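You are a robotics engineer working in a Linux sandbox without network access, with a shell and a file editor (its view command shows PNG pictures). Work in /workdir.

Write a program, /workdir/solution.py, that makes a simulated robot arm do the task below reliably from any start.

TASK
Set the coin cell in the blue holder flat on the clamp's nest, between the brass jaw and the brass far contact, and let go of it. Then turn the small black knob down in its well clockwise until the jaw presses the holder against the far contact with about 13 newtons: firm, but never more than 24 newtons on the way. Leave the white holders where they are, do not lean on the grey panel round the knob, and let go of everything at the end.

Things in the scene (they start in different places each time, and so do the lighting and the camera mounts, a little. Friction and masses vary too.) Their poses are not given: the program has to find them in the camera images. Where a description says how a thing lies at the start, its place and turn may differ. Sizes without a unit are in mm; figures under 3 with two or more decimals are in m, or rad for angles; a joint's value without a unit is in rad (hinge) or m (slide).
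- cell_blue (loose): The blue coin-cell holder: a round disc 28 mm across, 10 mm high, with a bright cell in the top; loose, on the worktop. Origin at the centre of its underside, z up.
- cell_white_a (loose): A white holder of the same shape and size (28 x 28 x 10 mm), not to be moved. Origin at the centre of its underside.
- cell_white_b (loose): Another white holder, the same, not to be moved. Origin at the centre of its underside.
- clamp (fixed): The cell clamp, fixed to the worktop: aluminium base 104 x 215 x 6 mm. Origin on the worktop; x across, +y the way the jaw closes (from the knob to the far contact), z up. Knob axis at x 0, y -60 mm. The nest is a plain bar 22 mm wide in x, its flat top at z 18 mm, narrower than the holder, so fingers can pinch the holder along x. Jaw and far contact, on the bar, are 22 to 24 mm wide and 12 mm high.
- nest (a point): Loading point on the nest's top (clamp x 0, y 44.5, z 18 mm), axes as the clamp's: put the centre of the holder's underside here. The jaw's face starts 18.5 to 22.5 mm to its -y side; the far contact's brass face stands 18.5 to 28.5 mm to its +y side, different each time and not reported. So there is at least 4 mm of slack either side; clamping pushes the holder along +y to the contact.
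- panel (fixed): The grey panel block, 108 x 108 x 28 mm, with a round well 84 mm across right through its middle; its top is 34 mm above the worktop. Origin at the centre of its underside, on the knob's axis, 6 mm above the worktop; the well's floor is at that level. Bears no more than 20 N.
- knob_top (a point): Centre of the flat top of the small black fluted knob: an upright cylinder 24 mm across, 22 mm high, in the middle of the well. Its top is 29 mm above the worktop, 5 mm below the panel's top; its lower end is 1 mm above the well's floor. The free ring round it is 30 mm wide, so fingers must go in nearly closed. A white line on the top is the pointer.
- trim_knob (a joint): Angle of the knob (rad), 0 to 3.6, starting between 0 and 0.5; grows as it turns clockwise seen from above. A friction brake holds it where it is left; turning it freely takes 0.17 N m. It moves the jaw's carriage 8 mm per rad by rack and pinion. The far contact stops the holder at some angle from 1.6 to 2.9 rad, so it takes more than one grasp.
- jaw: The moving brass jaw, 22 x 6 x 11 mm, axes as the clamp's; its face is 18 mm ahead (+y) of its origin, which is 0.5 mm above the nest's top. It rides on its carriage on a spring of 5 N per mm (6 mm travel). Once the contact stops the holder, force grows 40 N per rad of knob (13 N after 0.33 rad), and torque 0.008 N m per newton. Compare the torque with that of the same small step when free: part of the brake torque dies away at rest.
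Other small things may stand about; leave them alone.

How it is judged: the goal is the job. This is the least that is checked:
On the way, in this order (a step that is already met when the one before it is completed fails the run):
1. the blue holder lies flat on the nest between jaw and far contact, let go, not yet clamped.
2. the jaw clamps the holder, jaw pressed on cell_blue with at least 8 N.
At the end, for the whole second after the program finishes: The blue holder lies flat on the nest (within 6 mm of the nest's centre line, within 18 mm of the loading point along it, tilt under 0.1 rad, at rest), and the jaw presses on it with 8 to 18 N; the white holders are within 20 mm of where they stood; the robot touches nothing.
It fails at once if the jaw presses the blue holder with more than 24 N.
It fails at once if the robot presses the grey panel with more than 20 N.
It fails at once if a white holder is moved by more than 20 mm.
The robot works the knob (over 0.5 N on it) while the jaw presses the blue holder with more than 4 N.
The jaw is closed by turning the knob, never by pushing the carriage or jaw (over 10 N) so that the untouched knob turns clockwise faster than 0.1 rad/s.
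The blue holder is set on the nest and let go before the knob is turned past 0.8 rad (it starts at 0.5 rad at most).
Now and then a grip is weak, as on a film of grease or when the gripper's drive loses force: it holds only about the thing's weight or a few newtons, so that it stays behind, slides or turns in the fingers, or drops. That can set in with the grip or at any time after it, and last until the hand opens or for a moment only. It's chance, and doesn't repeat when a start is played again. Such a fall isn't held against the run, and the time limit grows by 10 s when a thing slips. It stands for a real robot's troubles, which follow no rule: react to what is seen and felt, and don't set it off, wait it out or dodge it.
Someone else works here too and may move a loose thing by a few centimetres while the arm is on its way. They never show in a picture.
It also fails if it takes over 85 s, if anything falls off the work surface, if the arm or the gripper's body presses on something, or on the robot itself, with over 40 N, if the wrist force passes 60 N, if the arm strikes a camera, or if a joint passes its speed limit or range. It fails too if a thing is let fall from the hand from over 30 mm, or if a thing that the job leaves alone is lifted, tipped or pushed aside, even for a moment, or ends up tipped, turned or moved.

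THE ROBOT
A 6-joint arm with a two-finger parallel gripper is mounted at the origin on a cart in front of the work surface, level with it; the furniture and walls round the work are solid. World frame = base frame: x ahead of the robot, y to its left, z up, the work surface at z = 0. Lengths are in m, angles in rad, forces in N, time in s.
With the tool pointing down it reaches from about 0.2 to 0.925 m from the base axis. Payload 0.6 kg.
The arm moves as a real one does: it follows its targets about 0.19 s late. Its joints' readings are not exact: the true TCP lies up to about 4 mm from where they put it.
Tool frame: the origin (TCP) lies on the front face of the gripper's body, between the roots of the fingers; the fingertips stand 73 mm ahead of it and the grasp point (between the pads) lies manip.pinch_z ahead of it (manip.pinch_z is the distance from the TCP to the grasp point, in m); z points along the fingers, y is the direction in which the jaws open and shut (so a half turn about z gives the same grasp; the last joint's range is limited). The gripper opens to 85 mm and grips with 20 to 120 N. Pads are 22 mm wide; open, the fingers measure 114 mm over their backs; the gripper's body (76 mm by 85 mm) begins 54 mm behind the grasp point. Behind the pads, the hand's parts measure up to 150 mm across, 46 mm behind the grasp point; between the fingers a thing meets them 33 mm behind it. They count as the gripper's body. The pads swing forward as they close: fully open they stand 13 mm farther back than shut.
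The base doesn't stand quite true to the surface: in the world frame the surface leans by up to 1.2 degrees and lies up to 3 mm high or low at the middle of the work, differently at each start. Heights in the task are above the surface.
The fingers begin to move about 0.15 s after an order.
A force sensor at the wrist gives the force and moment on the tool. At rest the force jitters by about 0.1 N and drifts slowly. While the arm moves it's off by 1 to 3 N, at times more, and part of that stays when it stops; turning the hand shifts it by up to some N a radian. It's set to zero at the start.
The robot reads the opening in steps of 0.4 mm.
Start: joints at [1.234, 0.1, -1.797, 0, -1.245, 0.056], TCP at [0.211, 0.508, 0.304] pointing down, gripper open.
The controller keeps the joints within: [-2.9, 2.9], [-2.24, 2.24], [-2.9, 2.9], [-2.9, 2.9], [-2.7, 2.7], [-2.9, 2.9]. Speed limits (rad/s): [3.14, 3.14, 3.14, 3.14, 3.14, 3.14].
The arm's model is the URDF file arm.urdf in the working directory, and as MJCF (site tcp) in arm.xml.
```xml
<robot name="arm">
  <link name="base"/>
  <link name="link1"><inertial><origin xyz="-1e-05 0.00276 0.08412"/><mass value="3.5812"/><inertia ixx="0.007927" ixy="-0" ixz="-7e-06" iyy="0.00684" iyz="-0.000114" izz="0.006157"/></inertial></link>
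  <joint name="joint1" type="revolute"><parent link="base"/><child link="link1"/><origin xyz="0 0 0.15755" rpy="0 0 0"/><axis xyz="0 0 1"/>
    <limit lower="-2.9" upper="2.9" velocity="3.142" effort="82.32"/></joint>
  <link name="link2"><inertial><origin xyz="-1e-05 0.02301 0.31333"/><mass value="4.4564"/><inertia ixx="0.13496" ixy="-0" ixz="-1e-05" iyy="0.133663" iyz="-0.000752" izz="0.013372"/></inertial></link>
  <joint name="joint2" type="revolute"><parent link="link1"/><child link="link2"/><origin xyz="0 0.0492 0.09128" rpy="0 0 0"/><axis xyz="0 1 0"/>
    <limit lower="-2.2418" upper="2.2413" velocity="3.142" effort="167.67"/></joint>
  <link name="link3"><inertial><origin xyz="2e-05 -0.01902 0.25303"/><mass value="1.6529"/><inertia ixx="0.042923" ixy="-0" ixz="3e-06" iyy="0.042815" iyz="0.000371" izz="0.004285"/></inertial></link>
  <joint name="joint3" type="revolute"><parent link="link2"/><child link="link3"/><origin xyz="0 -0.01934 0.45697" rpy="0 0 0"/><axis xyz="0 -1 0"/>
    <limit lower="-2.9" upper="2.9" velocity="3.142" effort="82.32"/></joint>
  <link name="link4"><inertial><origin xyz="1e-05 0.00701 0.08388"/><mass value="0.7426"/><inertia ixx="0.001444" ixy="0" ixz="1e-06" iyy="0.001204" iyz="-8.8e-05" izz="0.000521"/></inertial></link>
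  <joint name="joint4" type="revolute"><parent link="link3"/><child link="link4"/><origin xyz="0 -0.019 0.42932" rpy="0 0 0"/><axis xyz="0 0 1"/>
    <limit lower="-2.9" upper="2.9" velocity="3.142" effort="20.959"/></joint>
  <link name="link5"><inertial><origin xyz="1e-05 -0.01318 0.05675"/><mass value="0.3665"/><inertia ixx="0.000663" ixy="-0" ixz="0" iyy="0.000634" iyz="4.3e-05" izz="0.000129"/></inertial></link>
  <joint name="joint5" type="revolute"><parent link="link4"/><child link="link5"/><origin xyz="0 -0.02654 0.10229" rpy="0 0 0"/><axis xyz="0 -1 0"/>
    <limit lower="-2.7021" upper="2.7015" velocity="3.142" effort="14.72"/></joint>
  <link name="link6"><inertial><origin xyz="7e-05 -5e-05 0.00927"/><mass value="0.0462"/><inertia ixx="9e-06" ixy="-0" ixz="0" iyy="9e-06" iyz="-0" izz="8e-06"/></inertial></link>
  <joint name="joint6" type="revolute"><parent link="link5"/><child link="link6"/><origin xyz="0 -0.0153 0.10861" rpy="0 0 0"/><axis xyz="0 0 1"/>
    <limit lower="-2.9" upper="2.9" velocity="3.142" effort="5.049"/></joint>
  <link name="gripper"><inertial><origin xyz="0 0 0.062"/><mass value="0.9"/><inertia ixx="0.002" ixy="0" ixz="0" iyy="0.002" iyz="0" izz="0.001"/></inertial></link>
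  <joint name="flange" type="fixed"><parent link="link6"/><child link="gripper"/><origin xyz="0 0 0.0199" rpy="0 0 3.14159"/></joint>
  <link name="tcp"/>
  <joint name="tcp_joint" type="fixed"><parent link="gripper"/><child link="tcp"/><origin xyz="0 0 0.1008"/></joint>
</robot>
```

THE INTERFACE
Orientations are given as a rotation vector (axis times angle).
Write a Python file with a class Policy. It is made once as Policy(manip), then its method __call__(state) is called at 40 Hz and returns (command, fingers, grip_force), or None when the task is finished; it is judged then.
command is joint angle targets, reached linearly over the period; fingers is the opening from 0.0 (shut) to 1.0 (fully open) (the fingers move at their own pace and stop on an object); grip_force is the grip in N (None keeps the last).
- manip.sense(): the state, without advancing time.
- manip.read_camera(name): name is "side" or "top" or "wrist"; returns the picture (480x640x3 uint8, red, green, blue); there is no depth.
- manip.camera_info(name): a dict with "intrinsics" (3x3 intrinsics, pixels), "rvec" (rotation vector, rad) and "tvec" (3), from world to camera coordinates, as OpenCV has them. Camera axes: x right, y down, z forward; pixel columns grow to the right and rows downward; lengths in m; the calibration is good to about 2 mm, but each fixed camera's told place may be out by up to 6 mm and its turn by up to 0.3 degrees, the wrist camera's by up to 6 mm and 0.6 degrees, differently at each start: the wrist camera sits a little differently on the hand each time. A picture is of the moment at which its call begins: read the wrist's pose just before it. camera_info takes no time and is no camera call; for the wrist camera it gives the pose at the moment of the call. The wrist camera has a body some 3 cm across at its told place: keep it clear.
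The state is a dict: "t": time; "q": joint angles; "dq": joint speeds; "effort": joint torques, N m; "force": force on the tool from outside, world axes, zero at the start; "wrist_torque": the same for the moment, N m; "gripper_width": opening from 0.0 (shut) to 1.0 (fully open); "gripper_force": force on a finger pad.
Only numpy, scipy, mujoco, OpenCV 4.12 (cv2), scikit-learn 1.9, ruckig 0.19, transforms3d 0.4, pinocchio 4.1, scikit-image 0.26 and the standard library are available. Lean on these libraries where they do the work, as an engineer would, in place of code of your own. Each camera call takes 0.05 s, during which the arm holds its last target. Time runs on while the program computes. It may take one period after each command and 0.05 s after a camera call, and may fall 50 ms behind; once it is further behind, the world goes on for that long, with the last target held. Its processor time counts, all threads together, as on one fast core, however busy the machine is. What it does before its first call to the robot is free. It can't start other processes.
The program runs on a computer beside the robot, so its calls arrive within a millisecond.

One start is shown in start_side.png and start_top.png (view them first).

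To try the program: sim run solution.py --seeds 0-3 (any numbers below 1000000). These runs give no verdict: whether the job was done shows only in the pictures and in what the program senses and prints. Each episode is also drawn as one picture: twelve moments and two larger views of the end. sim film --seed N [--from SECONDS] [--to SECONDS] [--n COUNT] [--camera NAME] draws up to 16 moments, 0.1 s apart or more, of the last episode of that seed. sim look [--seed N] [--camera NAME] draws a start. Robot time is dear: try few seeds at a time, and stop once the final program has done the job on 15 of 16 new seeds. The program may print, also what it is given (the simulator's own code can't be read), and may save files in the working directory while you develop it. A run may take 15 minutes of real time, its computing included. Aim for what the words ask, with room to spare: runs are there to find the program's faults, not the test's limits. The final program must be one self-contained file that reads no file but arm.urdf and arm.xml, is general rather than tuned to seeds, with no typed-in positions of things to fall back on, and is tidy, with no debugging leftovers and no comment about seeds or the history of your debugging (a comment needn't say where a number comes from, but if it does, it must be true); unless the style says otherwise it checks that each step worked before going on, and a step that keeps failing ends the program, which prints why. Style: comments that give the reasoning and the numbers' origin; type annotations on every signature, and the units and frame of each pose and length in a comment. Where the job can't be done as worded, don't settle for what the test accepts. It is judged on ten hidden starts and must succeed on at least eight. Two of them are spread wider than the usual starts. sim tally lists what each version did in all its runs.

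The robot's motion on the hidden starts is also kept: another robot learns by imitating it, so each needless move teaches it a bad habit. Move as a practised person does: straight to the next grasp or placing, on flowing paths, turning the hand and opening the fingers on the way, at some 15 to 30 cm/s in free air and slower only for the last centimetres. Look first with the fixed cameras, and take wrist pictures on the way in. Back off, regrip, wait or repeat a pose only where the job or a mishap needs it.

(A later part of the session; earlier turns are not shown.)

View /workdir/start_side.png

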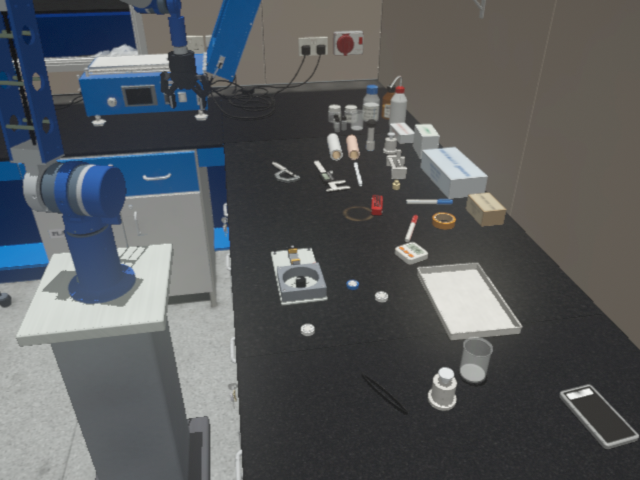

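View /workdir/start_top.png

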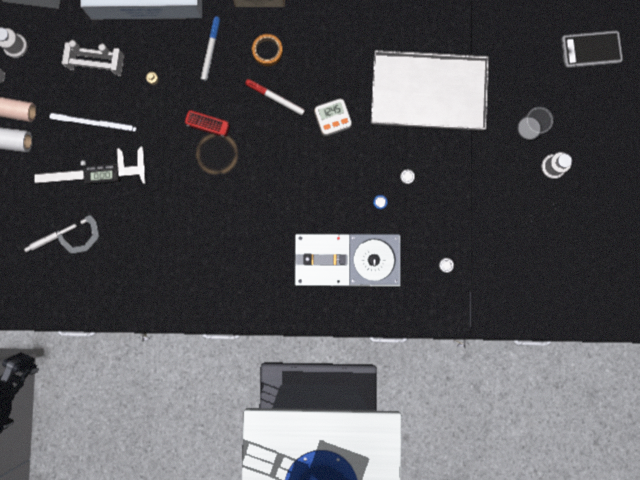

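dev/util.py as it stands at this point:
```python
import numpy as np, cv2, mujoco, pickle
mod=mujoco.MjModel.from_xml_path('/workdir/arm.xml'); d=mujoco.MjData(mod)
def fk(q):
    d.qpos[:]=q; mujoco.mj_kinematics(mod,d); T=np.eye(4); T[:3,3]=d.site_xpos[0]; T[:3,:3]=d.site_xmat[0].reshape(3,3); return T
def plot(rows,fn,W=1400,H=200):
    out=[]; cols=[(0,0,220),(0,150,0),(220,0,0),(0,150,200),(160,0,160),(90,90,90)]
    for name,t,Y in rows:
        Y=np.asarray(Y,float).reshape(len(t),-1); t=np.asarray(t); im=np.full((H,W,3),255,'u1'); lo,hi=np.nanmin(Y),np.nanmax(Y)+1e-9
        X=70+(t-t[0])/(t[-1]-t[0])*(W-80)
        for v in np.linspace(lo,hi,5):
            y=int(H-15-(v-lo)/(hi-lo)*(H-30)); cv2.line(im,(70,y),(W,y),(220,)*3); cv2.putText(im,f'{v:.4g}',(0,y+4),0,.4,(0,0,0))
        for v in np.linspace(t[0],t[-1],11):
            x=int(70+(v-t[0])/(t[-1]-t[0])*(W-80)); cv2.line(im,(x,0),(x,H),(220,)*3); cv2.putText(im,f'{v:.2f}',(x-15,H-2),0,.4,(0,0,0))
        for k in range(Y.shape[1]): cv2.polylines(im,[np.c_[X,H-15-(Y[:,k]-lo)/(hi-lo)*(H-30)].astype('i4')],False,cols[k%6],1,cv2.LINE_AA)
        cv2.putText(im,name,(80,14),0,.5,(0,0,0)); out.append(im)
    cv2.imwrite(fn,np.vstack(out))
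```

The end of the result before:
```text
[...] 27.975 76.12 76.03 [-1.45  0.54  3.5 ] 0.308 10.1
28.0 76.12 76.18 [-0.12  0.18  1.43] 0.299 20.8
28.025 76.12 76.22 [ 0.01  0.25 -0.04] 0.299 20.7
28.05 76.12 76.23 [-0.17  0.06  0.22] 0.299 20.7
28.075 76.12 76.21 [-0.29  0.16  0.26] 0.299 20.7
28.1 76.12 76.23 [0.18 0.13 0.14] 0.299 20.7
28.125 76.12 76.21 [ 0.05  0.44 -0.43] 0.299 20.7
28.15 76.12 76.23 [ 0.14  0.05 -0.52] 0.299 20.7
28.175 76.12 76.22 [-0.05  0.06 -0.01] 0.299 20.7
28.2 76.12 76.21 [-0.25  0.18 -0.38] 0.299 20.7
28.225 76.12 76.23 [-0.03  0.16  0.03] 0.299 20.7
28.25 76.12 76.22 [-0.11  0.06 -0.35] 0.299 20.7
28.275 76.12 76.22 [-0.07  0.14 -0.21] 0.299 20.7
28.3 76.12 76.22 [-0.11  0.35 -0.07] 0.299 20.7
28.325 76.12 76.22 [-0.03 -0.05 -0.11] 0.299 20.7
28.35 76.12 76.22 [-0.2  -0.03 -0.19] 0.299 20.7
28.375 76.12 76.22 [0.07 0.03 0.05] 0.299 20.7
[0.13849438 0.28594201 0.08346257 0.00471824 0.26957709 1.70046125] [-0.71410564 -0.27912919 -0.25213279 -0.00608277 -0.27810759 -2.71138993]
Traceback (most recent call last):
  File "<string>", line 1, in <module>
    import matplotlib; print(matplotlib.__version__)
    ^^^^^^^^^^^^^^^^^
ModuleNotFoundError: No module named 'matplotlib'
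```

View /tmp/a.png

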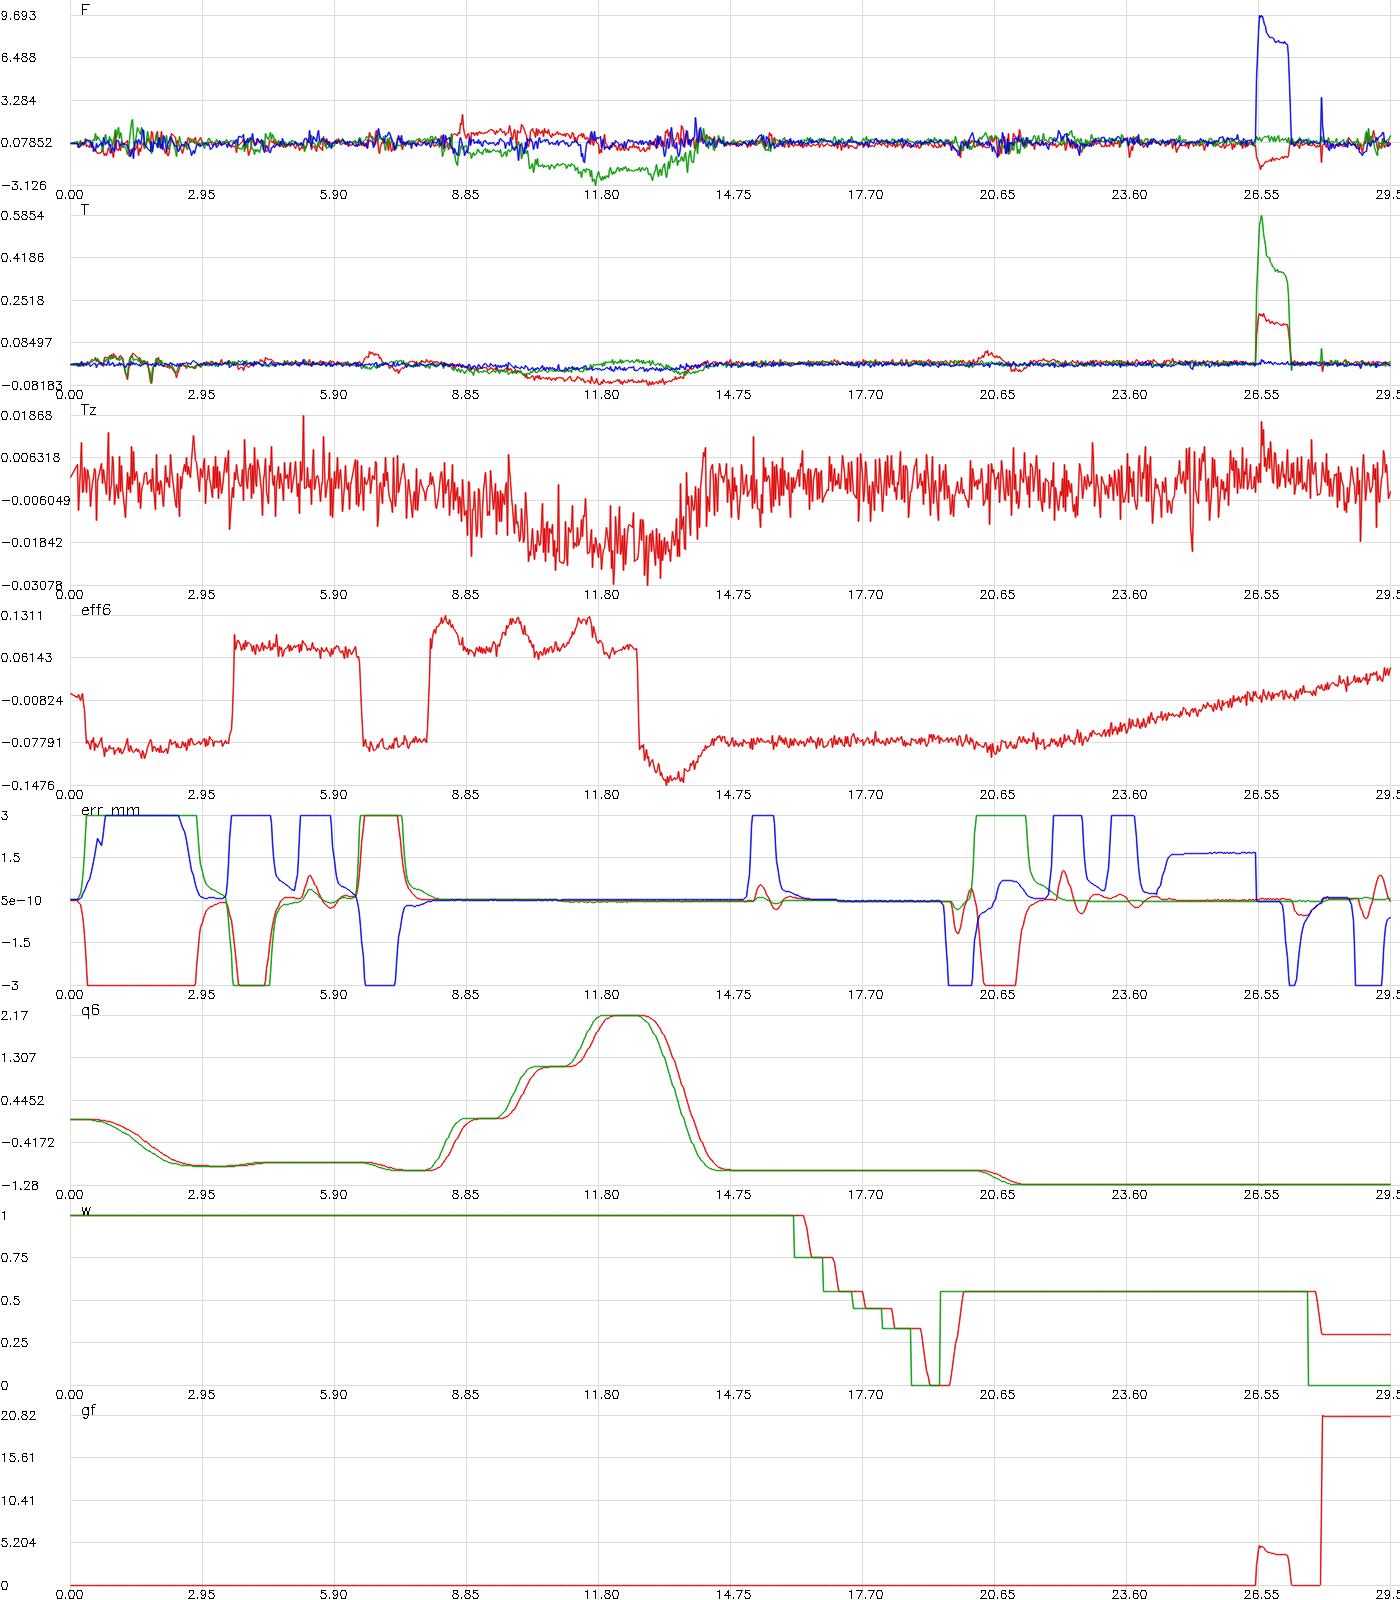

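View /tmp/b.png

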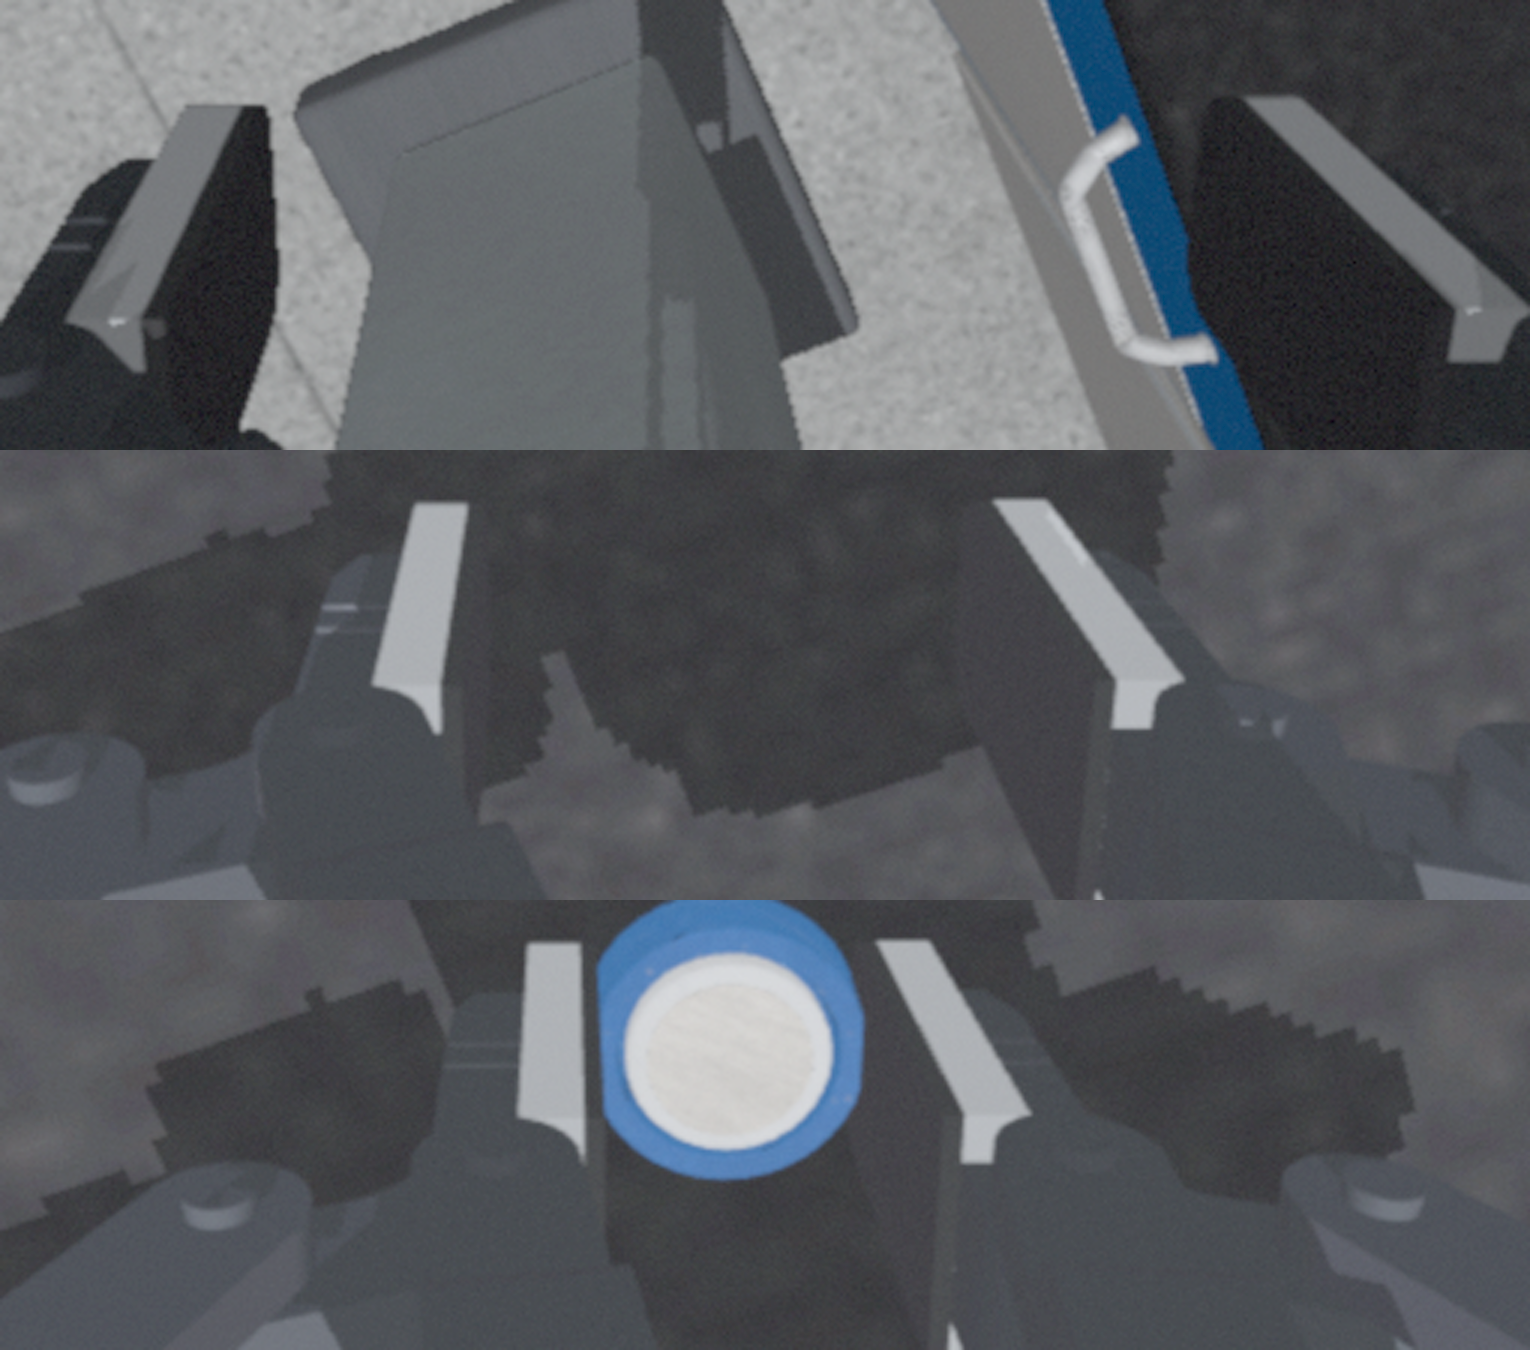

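```bash
cd /workdir/dev; cat > cal.py <<'E'
from util import *
from scipy.spatial.transform import Rotation as Rot
from scipy.optimize import least_squares
from scipy.ndimage import map_coordinates
np.set_printoptions(precision=3,suppress=True,linewidth=160)
L,P=pickle.load(open('probe0.pkl','rb'))
def se3(x):
    T=np.eye(4); T[:3,:3]=Rot.from_rotvec(x[3:6]).as_matrix(); T[:3,3]=x[:3]; return T
def cam(i):
    return np.linalg.inv(se3(np.r_[i['tvec'],i['rvec']]))
K=P[2][3]['intrinsics']; inv=np.linalg.inv
for k in (2,4,5,6,8,12): print(k,(inv(fk(P[k][2]['q']))@cam(P[k][3]))[:3,3]*1e3)
M0=inv(fk(P[8][2]['q']))@cam(P[8][3])
def proj(T,X,ex=(0,0)):
    c=X@T[:3,:3].T+T[:3,3]; n=c[:,:2]/c[:,2:]; n=n*(1+ex[0]+ex[1]*(n**2).sum(1,keepdims=True)); return n*K[0,0]+K[:2,2]
def box(x,y0,y1,z0,z1): return np.array([[a,b,c] for a in(-x,x) for b in(y0,y1) for c in(z0,z1)])
def ring(r,z,c=(0,-.06),n=48):
    a=np.arange(n)*2*np.pi/n; return np.c_[c[0]+r*np.cos(a),c[1]+r*np.sin(a),np.full(n,z)]
def verts(g):
    return np.vstack([box(g[0],g[1],g[2],0,.006),box(g[3],-.06-g[3],-.06+g[3],.006,g[4]),ring(g[5],.006),ring(g[5],g[4])])
g0=np.array([.052,-.117,.098,.054,.034,.042])
def inside(poly,uv,m=0): return np.array([cv2.pointPolygonTest(poly.astype('f4'),tuple(map(float,p)),True)>m for p in uv])
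def samples(T,g):
    V=verts(g); U=proj(T,V); out=[]
    def hull(lo,hi): return lo+cv2.convexHull(U[lo:hi].astype('f4'),returnPoints=False).ravel()
    H=[hull(0,8),hull(8,16),hull(16,64),hull(64,112)]
    for j,h in enumerate(H):
        for a,b in zip(h,np.roll(h,-1)):
            e=U[b]-U[a]; l=np.linalg.norm(e); n=max(1,int(l/6)); s=(np.arange(n)+.5)/n; uv=U[a]+s[:,None]*e; nr=np.array([-e[1],e[0]])/l
            ok=~inside(U[H[1-j]],uv,-3) if j<2 else inside(U[H[5-j]],uv,2)
            for k in np.nonzero(ok)[0]: out.append((a,b,s[k],*nr,j))
    return np.array(out)
def pts(S,V): return V[S[:,0].astype(int)]*(1-S[:,2:3])+V[S[:,1].astype(int)]*S[:,2:3]
def trace(G,uv,n,reach):
    s=np.arange(-reach-1,reach+1.01,.5); Q=uv[:,None]+s[None,:,None]*n[:,None]
    p=map_coordinates(G,[Q[...,1],Q[...,0]],order=1,cval=np.nan)
    lg=np.log(p+10); d=lg[:,4:]-lg[:,:-4]; ok=~np.isnan(d).any(1); d=np.nan_to_num(d); k=d.argmax(1); r=np.arange(len(k)); ok&=d[r,k]>.3
    idx=np.clip(k[:,None]+2+np.arange(-5,5),0,len(s)-2); w=np.clip(np.nan_to_num(np.diff(p,axis=1))[r[:,None],idx],0,None)**2+1e-9
    return (w*(s[idx]+.25)).sum(1)/w.sum(1),ok
if __name__=='__main__':
  ks=[6,7,8,9,10,11,12,13,14,15,16]
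  x=np.r_[np.zeros(6),.4851+.0027,.1343+.0075,0,0,0,1.226-np.pi/2,g0,0,0]
  Ts=lambda x,k: inv(fk(P[k][2]['q'])@M0@se3(x[:6]))@se3(x[6:12])
  for reach in (25,20,12,6,4,3,3):
    D=[]
    for k in ks:
        G=cv2.cvtColor(P[k][4],cv2.COLOR_RGB2GRAY).astype('f4'); T=Ts(x,k); S=samples(T,x[12:18]); uv=proj(T,pts(S,verts(x[12:18])),x[18:]); o,ok=trace(G,uv,S[:,3:5],reach)
        D.append((k,S[ok],(uv+o[:,None]*S[:,3:5])[ok]))
    sig=np.r_[[.004]*3,[.007]*3,[1]*6,[1e-6 if reach>15 else .002]*6,[1e-6 if reach>15 else .02]*2]
    x0=np.r_[np.zeros(6),x[6:12],g0,0,0]
    res=lambda x:np.concatenate([((proj(Ts(x,k),pts(S,verts(x[12:18])),x[18:])-m)*S[:,3:5]).sum(1) for k,S,m in D]+[(x-x0)/sig*.3])
    r=least_squares(res,x,loss='cauchy',f_scale=max(.4,reach/8),x_scale=1e-3); x=r.x; print(reach,np.median(abs(r.fun)),x*1e3)
  W=[]
  for k,S,m in D:
    im=P[k][4][...,::-1].copy(); e=((proj(Ts(x,k),pts(S,verts(x[12:18])),x[18:])-m)*S[:,3:5]).sum(1); print(k,len(e),np.median(abs(e)))
    for p,n,v in zip(m,S[:,3:5],e): cv2.line(im,tuple(p.round().astype(int)),tuple((p+n*v*15).round().astype(int)),(0,255,0))
    W.append(im)
  cv2.imwrite('/tmp/a.png',np.vstack([np.hstack(W[i:i+3]) for i in (0,3,6)])); np.save('x.npy',x)
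E
python cal.py
```

View /tmp/a.png

```text
2 [ 65.42  -12.818 -69.563]
4 [ 65.421 -12.819 -69.564]
5 [ 65.421 -12.819 -69.565]
6 [ 65.418 -12.817 -69.558]
8 [ 65.418 -12.819 -69.562]
12 [ 65.418 -12.816 -69.558]
25 0.7035983696442696 [  -2.95     1.352  -14.528   -0.01     9.54     8.189  483.505  143.447   23.001    2.349   15.635 -332.448   50.907 -116.999   98.004   49.799   32.314
   40.836    0.      -0.   ]
20 0.4478600707921811 [  -2.837    3.192  -24.581   -2.25     8.677    9.295  483.573  143.53    32.752    8.536    4.427 -331.869   50.98  -116.998   98.007   49.407   34.
   41.423    0.      -0.   ]
12 0.15821647253660082 [  -3.149   -4.587   -0.98    -2.376    8.933    8.889  483.434  143.274    3.756    9.833    2.172 -331.335   51.764 -114.83    99.948   50.175   34.522
   42.13     4.861   -1.846]
6 0.15426760030559553 [  -3.136   -4.697   -0.523   -2.306    8.874    8.817  483.445  143.309    3.278    9.817    2.307 -331.271   51.777 -114.898   99.932   50.174   34.596
   42.174    4.44    -1.31 ]
4 0.15280349157051054 [  -3.134   -4.732   -0.309   -2.271    8.869    8.817  483.445  143.317    3.107    9.789    2.336 -331.269   51.769 -114.905   99.918   50.169   34.603
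   42.177    4.327   -1.704]
3 0.15154201947210383 [  -3.129   -4.76    -0.154   -2.253    8.854    8.829  483.446  143.321    2.987    9.808    2.383 -331.285   51.765 -114.91    99.911   50.165   34.606
   42.177    4.213   -1.84 ]
3 0.15133513364551393 [  -3.129   -4.758   -0.161   -2.25     8.854    8.826  483.446  143.322    2.995    9.814    2.386 -331.283   51.765 -114.911   99.912   50.166   34.603
   42.177    4.208   -1.83 ]
6 177 0.21235951891607036
7 201 0.11808988354872707
8 208 0.10613662973157444
9 168 0.11615171860139858
10 153 0.1451637340199477
11 235 0.10678501948799647
12 252 0.33730511718928846
13 216 0.254345568862156
14 231 0.18518043310862886
15 233 0.11225877565418195
16 255 0.15302371903383205
```

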